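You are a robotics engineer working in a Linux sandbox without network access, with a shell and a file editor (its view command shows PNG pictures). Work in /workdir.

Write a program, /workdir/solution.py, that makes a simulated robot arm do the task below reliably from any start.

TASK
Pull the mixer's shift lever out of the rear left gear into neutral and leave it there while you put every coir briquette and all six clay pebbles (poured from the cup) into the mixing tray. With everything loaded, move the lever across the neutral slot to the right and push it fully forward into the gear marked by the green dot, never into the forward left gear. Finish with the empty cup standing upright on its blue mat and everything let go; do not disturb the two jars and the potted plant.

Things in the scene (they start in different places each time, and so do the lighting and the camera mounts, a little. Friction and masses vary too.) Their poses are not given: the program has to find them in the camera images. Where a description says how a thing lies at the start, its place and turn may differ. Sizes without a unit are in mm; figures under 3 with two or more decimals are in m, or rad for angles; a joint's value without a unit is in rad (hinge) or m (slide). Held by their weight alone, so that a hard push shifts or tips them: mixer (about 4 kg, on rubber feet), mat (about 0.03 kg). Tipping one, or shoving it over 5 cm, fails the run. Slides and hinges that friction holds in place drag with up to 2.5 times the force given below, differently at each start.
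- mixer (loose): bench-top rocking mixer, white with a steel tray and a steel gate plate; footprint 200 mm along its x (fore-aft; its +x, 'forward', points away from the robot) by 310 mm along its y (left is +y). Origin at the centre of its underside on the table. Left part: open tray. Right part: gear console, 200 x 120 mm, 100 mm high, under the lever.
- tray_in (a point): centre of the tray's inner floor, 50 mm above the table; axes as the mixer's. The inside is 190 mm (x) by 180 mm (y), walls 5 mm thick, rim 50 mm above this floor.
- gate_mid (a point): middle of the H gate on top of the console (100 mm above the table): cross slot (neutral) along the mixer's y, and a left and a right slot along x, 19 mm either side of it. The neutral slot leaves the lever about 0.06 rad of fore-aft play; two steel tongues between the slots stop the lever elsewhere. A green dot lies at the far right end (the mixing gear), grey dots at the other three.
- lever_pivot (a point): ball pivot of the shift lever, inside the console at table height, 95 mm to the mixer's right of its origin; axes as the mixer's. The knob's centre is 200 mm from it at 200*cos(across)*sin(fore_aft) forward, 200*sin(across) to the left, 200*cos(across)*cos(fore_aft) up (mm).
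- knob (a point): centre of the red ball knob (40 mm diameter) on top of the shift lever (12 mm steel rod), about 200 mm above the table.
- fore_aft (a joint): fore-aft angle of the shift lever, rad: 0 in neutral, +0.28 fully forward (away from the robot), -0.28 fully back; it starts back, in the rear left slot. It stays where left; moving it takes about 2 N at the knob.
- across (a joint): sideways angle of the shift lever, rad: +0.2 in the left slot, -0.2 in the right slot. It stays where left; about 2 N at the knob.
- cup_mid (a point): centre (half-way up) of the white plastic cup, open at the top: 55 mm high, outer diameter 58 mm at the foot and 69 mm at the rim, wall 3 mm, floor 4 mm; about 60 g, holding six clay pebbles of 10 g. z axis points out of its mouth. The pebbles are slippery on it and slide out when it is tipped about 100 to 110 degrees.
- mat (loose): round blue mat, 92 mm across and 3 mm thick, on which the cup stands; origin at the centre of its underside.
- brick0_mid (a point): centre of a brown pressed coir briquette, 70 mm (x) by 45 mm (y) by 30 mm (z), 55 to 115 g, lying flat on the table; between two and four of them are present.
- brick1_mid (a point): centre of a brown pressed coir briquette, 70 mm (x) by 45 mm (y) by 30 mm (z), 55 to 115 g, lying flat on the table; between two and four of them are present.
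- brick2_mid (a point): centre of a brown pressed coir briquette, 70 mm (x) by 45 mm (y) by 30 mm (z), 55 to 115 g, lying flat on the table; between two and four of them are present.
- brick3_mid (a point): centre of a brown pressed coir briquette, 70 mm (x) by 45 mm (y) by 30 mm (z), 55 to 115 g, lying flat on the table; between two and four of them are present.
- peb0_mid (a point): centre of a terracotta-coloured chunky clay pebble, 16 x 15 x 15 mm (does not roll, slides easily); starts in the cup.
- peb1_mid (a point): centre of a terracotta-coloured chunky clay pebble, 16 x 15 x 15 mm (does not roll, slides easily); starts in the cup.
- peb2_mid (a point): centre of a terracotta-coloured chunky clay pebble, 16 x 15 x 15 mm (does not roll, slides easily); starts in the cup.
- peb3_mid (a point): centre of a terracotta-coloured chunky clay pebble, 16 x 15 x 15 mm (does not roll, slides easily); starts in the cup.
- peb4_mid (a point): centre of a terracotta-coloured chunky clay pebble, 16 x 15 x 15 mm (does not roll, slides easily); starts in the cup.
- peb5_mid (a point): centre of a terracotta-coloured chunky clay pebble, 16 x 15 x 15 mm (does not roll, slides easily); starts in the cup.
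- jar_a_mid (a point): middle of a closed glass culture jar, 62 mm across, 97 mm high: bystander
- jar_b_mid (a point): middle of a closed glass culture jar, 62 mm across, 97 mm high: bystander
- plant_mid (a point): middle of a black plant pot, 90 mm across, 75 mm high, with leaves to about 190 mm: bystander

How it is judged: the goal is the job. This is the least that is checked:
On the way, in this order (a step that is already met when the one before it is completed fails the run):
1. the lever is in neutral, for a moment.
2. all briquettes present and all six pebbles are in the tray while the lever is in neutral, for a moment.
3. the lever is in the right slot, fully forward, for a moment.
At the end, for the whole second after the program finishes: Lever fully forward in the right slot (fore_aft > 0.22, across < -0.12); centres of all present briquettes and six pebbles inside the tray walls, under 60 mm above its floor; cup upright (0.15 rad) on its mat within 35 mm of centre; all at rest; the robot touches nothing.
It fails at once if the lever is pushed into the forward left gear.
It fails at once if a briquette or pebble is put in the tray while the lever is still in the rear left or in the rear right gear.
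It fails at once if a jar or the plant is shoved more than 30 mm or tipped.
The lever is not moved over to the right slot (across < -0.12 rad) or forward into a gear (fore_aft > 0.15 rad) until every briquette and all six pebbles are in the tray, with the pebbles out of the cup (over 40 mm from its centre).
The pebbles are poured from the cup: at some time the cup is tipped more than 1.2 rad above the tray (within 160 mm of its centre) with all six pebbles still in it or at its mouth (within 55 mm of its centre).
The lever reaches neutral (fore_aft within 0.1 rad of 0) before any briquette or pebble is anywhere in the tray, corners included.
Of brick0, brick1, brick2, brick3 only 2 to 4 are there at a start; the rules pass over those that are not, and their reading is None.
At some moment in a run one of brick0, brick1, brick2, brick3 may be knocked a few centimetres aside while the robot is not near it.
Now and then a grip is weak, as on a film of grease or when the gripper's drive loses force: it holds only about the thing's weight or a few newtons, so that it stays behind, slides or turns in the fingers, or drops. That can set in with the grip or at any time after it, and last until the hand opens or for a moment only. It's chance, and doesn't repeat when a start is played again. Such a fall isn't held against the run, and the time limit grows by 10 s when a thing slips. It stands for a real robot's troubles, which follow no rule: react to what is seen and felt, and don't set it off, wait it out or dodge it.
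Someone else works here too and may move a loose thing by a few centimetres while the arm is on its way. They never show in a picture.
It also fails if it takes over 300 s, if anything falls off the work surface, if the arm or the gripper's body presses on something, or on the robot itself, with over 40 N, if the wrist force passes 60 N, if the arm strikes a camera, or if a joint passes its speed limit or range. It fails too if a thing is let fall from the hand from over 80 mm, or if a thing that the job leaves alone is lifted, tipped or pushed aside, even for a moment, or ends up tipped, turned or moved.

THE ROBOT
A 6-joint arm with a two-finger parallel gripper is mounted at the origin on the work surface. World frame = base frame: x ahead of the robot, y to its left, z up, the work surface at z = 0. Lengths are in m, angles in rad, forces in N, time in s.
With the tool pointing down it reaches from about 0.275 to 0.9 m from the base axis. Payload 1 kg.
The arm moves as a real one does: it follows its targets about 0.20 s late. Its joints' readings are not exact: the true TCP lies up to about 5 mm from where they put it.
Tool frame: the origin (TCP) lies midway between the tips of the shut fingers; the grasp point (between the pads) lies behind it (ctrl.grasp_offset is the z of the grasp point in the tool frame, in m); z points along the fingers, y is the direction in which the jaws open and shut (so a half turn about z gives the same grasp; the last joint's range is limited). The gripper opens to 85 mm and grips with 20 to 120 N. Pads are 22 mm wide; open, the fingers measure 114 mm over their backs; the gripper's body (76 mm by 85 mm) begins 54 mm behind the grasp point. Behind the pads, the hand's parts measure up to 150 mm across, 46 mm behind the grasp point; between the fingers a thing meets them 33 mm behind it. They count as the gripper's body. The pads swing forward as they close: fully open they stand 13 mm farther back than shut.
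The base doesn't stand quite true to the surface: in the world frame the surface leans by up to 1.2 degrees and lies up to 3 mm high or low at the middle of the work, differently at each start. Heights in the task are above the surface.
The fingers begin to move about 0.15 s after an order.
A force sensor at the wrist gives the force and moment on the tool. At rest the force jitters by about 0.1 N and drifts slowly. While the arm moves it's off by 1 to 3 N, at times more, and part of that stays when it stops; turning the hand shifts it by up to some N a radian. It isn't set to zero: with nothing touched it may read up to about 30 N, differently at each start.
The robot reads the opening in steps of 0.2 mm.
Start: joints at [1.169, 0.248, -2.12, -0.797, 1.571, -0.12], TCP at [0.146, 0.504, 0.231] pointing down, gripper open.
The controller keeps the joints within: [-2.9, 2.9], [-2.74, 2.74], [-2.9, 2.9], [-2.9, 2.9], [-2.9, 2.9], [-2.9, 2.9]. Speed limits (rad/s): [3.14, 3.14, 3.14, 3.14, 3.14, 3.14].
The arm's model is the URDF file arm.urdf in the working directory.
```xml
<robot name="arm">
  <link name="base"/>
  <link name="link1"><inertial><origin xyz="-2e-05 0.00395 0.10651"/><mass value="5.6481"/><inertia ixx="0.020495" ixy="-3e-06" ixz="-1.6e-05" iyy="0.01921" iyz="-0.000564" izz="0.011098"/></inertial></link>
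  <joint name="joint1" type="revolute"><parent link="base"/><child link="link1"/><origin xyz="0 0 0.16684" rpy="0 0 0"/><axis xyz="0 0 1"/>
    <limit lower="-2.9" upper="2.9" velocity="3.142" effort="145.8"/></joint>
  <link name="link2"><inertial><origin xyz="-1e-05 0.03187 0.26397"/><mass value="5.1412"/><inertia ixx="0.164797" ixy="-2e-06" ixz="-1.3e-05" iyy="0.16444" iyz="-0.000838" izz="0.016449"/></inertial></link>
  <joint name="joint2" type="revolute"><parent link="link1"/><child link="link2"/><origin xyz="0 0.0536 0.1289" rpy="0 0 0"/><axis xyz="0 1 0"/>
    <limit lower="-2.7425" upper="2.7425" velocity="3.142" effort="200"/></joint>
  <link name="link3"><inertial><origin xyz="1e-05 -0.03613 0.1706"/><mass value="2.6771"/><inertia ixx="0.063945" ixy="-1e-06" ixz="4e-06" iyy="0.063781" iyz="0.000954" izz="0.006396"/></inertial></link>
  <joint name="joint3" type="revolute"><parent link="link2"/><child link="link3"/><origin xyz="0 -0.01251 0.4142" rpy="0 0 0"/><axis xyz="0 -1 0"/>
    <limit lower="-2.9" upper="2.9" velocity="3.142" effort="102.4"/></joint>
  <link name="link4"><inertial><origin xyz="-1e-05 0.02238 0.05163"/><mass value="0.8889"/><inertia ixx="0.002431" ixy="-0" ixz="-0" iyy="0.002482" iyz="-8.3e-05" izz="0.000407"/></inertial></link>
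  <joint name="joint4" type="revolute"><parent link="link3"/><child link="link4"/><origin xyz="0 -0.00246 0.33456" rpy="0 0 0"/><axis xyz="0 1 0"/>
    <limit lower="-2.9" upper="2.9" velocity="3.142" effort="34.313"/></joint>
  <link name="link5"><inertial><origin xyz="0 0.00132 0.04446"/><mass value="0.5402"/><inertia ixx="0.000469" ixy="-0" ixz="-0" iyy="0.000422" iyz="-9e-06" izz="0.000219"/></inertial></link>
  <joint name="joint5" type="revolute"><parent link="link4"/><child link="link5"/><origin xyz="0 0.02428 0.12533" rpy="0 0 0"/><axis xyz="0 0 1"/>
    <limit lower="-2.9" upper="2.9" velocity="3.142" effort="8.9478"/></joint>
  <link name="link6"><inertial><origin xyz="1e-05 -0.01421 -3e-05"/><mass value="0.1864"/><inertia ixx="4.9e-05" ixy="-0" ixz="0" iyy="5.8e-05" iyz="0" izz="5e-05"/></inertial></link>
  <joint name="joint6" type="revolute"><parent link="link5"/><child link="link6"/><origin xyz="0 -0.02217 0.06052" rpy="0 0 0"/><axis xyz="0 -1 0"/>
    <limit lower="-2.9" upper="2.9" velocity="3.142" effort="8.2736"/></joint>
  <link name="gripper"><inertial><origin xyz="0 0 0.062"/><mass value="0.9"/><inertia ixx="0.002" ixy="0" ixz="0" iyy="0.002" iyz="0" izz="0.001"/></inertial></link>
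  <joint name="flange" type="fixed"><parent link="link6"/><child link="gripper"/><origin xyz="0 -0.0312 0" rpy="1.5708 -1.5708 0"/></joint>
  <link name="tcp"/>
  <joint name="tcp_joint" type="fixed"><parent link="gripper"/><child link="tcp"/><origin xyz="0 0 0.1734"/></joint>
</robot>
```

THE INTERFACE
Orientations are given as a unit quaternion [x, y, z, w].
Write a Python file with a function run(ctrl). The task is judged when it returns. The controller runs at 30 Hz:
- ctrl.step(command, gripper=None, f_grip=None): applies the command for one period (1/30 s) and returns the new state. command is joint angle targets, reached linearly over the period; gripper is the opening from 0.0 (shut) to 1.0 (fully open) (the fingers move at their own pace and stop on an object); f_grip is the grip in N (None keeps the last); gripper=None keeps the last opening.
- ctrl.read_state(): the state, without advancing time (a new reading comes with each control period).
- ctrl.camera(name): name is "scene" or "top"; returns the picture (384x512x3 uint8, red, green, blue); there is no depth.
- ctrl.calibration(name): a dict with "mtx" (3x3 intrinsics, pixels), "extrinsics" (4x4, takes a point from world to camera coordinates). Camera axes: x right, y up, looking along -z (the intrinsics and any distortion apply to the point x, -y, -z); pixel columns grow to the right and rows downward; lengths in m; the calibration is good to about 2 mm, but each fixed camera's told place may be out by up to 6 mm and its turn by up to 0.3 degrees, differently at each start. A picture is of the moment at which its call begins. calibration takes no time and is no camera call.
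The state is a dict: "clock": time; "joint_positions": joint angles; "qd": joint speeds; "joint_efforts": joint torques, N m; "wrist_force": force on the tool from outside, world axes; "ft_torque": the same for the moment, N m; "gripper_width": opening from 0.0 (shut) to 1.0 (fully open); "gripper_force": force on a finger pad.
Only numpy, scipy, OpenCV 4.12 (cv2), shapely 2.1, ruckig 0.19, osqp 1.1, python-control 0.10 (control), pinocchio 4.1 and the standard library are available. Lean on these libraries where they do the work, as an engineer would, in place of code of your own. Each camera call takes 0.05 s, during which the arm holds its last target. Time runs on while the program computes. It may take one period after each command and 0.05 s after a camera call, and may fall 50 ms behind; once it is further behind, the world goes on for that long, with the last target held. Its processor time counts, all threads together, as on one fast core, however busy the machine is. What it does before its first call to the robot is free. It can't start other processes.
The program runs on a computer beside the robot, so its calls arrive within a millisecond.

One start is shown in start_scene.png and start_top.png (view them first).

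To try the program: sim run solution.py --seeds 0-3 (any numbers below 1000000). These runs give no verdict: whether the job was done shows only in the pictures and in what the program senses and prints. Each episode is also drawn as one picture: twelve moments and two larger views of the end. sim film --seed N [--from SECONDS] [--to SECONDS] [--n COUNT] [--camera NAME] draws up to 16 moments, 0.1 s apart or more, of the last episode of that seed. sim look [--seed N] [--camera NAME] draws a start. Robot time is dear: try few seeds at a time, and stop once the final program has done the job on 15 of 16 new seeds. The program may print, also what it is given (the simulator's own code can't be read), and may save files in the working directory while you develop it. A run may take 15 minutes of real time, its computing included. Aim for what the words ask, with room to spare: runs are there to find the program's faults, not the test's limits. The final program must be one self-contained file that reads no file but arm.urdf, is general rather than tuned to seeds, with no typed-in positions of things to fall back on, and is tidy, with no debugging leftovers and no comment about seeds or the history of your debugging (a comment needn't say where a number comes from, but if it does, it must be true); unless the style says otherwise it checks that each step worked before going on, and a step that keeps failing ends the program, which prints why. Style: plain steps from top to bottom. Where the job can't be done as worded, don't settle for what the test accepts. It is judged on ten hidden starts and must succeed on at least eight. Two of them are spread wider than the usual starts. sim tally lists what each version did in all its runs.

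View /workdir/start_scene.png

View /workdir/start_top.png

```bash
cd /workdir; ls -la; sim --help; cat arm.urdf | head -50; nproc; python -V
```

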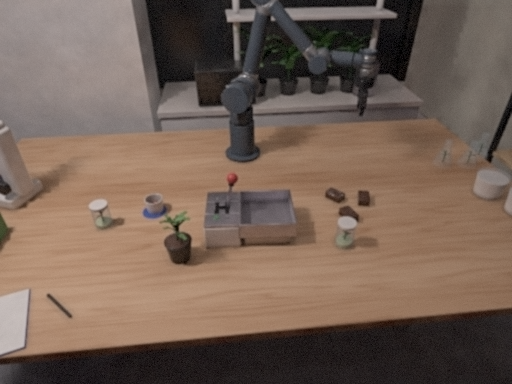

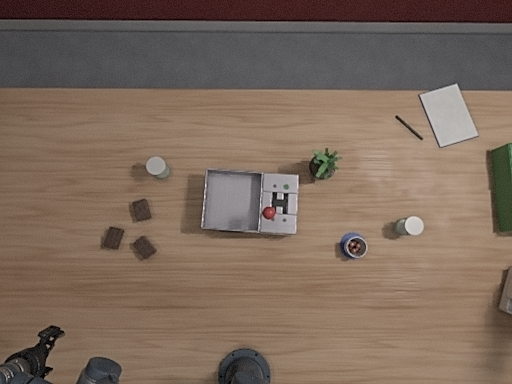

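```text
total 532
drwxr-xr-x  3 agent agent   4096 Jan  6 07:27 .
drwxr-xr-x 23 root  root    4096 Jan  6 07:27 ..
-rw-r--r--  1 agent agent   3038 Jan  1  1970 arm.urdf
drwxr-xr-x  2 agent agent   4096 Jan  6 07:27 pics
-rw-r--r--  1 agent agent 267603 Jan  1  1970 start_scene.png
-rw-r--r--  1 agent agent 257683 Jan  1  1970 start_top.png
usage: sim [-h] {run,look,film,tally} ...

positional arguments:
  {run,look,film,tally}

options:
  -h, --help            show this help message and exit
<robot name="arm">
  <link name="base"/>
  <link name="link1"><inertial><origin xyz="-2e-05 0.00395 0.10651"/><mass value="5.6481"/><inertia ixx="0.020495" ixy="-3e-06" ixz="-1.6e-05" iyy="0.01921" iyz="-0.000564" izz="0.011098"/></inertial></link>
  <joint name="joint1" type="revolute"><parent link="base"/><child link="link1"/><origin xyz="0 0 0.16684" rpy="0 0 0"/><axis xyz="0 0 1"/>
    <limit lower="-2.9" upper="2.9" velocity="3.142" effort="145.8"/></joint>
  <link name="link2"><inertial><origin xyz="-1e-05 0.03187 0.26397"/><mass value="5.1412"/><inertia ixx="0.164797" ixy="-2e-06" ixz="-1.3e-05" iyy="0.16444" iyz="-0.000838" izz="0.016449"/></inertial></link>
  <joint name="joint2" type="revolute"><parent link="link1"/><child link="link2"/><origin xyz="0 0.0536 0.1289" rpy="0 0 0"/><axis xyz="0 1 0"/>
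    <limit lower="-2.7425" upper="2.7425" velocity="3.142" effort="200"/></joint>
  <link name="link3"><inertial><origin xyz="1e-05 -0.03613 0.1706"/><mass value="2.6771"/><inertia ixx="0.063945" ixy="-1e-06" ixz="4e-06" iyy="0.063781" iyz="0.000954" izz="0.006396"/></inertial></link>
  <joint name="joint3" type="revolute"><parent link="link2"/><child link="link3"/><origin xyz="0 -0.01251 0.4142" rpy="0 0 0"/><axis xyz="0 -1 0"/>
    <limit lower="-2.9" upper="2.9" velocity="3.142" effort="102.4"/></joint>
  <link name="link4"><inertial><origin xyz="-1e-05 0.02238 0.05163"/><mass value="0.8889"/><inertia ixx="0.002431" ixy="-0" ixz="-0" iyy="0.002482" iyz="-8.3e-05" izz="0.000407"/></inertial></link>
  <joint name="joint4" type="revolute"><parent link="link3"/><child link="link4"/><origin xyz="0 -0.00246 0.33456" rpy="0 0 0"/><axis xyz="0 1 0"/>
    <limit lower="-2.9" upper="2.9" velocity="3.142" effort="34.313"/></joint>
  <link name="link5"><inertial><origin xyz="0 0.00132 0.04446"/><mass value="0.5402"/><inertia ixx="0.000469" ixy="-0" ixz="-0" iyy="0.000422" iyz="-9e-06" izz="0.000219"/></inertial></link>
  <joint name="joint5" type="revolute"><parent link="link4"/><child link="link5"/><origin xyz="0 0.02428 0.12533" rpy="0 0 0"/><axis xyz="0 0 1"/>
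    <limit lower="-2.9" upper="2.9" velocity="3.142" effort="8.9478"/></joint>
  <link name="link6"><inertial><origin xyz="1e-05 -0.01421 -3e-05"/><mass value="0.1864"/><inertia ixx="4.9e-05" ixy="-0" ixz="0" iyy="5.8e-05" iyz="0" izz="5e-05"/></inertial></link>
  <joint name="joint6" type="revolute"><parent link="link5"/><child link="link6"/><origin xyz="0 -0.02217 0.06052" rpy="0 0 0"/><axis xyz="0 -1 0"/>
    <limit lower="-2.9" upper="2.9" velocity="3.142" effort="8.2736"/></joint>
  <link name="gripper"><inertial><origin xyz="0 0 0.062"/><mass value="0.9"/><inertia ixx="0.002" ixy="0" ixz="0" iyy="0.002" iyz="0" izz="0.001"/></inertial></link>
  <joint name="flange" type="fixed"><parent link="link6"/><child link="gripper"/><origin xyz="0 -0.0312 0" rpy="1.5708 -1.5708 0"/></joint>
  <link name="tcp"/>
  <joint name="tcp_joint" type="fixed"><parent link="gripper"/><child link="tcp"/><origin xyz="0 0 0.1734"/></joint>
</robot>4
Python 3.13.15
```

```bash
cd /workdir; for c in run look film tally; do sim $c --help; done; ls pics; for s in 0 1 2 3 4 5; do sim look --seed $s --camera top; done; ls pics
```

```text
usage: sim run [-h] [--seeds SEEDS] [--film] program

positional arguments:
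  program

options:
  -h, --help     show this help message and exit
  --seeds SEEDS
  --film
usage: sim look [-h] [--seed SEED] [--camera CAMERA]

options:
  -h, --help       show this help message and exit
  --seed SEED
  --camera CAMERA
usage: sim film [-h] [--seed SEED] [--from START] [--to STOP] [--n N]
                [--camera CAMERA]

options:
  -h, --help       show this help message and exit
  --seed SEED
  --from START
  --to STOP
  --n N
  --camera CAMERA
usage: sim tally [-h] [program]

positional arguments:
  program

options:
  -h, --help  show this help message and exit
picture: /workdir/pics/look_1.png
picture: /workdir/pics/look_2.png
picture: /workdir/pics/look_3.png
picture: /workdir/pics/look_4.png
picture: /workdir/pics/look_5.png
picture: /workdir/pics/look_6.png
look_1.png
look_2.png
look_3.png
look_4.png
look_5.png
look_6.png
```

```bash
cd /workdir; mkdir -p data; cat > cap.py <<'E'
import numpy as np, pickle, time, os
def run(ctrl):
    s=ctrl.read_state()
    d={'cal':{n:ctrl.calibration(n) for n in('top','scene')},'state':s}
    d['top']=[ctrl.camera('top') for i in range(6)]
    d['scene']=[ctrl.camera('scene') for i in range(6)]
    n=len(os.listdir('data'))
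    pickle.dump(d,open(f'data/cap_{time.time():.3f}.pkl','wb'))
    np.set_printoptions(precision=4,suppress=True)
    print(d['cal'],s,ctrl.grasp_offset,[a for a in dir(ctrl) if a[0]!='_'])
E
sim run cap.py --seeds 0-1; ls data pics; python -c "
import cv2,numpy as np
i=[cv2.imread(f'pics/look_{k}.png') for k in range(1,7)]
print(i[0].shape)
cv2.imwrite('m.png',np.vstack([np.hstack(i[:3]),np.hstack(i[3:])]))"
```

View /workdir/m.png

```text
seed 0: ran (1.9 s)
  peaks (forces smoothed over 0.04 s; joint_speed as a share of its limit): {'wrist_N': 0.04, 'joint_speed': 0.0}
  printed:
    {'top': {'mtx': array([[361.9772,   0.    , 249.8301],
           [  0.    , 361.9772, 187.126 ],
           [  0.    ,   0.    ,   1.    ]]), 'extrinsics': array([[-0.0073, -0.9999, -0.0094, -0.0088],
           [ 0.9813, -0.009 ,  0.1921, -0.6303],
           [-0.1922, -0.0078,  0.9813, -1.1557],
           [ 0.    ,  0.    ,  0.    ,  1.    ]])}, 'scene': {'mtx': array([[370.2821,   0.    , 257.7693],
           [  0.    , 370.2821, 198.1046],
           [  0.    ,   0.    ,   1.    ]]), 'extrinsics': array([[ 0.1098,  0.9938,  0.0168, -0.0704],
           [-0.6089,  0.0538,  0.7914,  0.2638],
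           [ 0.7856, -0.0971,  0.611 , -1.8   ],
           [ 0.    ,  0.    ,  0.    ,  1.    ]])}} {'clock': 0.0, 'joint_positions': array([ 1.1689,  0.2476, -2.1201, -0.7907,  1.5708, -0.1201]), 'qd': array([ 0.0009, -0.0013, -0.0025, -0.0027, -0.0037, -0.0002]), 'joint_efforts': array([ -0.0362, -27.9284,  15.5503,  -3.4979,  -0.0065,   0.0023]), 'wrist_force': array([  6.8786,  13.4919, -22.6163]), 'ft_torque': array([ 0.3523, -0.4239, -0.1446]), 'gripper_force': 0.0, 'gripper_width': 0.9998009367681499} -0.0187 ['MotionError', 'calibration', 'camera', 'grasp_offset', 'read_state', 'step']
seed 1: ran (1.9 s)
  peaks (forces smoothed over 0.04 s; joint_speed as a share of its limit): {'wrist_N': 0.04, 'joint_speed': 0.0}
  printed:
    {'top': {'mtx': array([[361.9772,   0.    , 249.8301],
           [  0.    , 361.9772, 187.126 ],
           [  0.    ,   0.    ,   1.    ]]), 'extrinsics': array([[-0.0418, -0.9991, -0.0074,  0.0286],
           [ 0.982 , -0.0424,  0.1842, -0.6275],
           [-0.1843,  0.0004,  0.9829, -1.1816],
           [ 0.    ,  0.    ,  0.    ,  1.    ]])}, 'scene': {'mtx': array([[370.2821,   0.    , 257.7693],
           [  0.    , 370.2821, 198.1046],
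           [  0.    ,   0.    ,   1.    ]]), 'extrinsics': array([[ 0.1375,  0.9905,  0.0048, -0.0955],
           [-0.5768,  0.0761,  0.8133,  0.2519],
           [ 0.8052, -0.1146,  0.5818, -1.789 ],
           [ 0.    ,  0.    ,  0.    ,  1.    ]])}} {'clock': 0.0, 'joint_positions': array([ 1.169 ,  0.2476, -2.1201, -0.7906,  1.5709, -0.1201]), 'qd': array([-0.0014,  0.0005, -0.0022, -0.0001,  0.0027,  0.0026]), 'joint_efforts': array([ -0.3541, -27.5116,  15.7347,  -3.5193,  -0.0106,   0.0051]), 'wrist_force': array([  2.0841, -12.6688,  -5.8267]), 'ft_torque': array([-0.1384,  0.0472, -0.1373]), 'gripper_force': 0.0, 'gripper_width': 0.9998009367681499} -0.0187 ['MotionError', 'calibration', 'camera', 'grasp_offset', 'read_state', 'step']
2 run
data:
cap_1799220794.273.pkl
cap_1799220794.911.pkl

pics:
look_1.png
look_2.png
look_3.png
look_4.png
look_5.png
look_6.png
(384, 512, 3)
```

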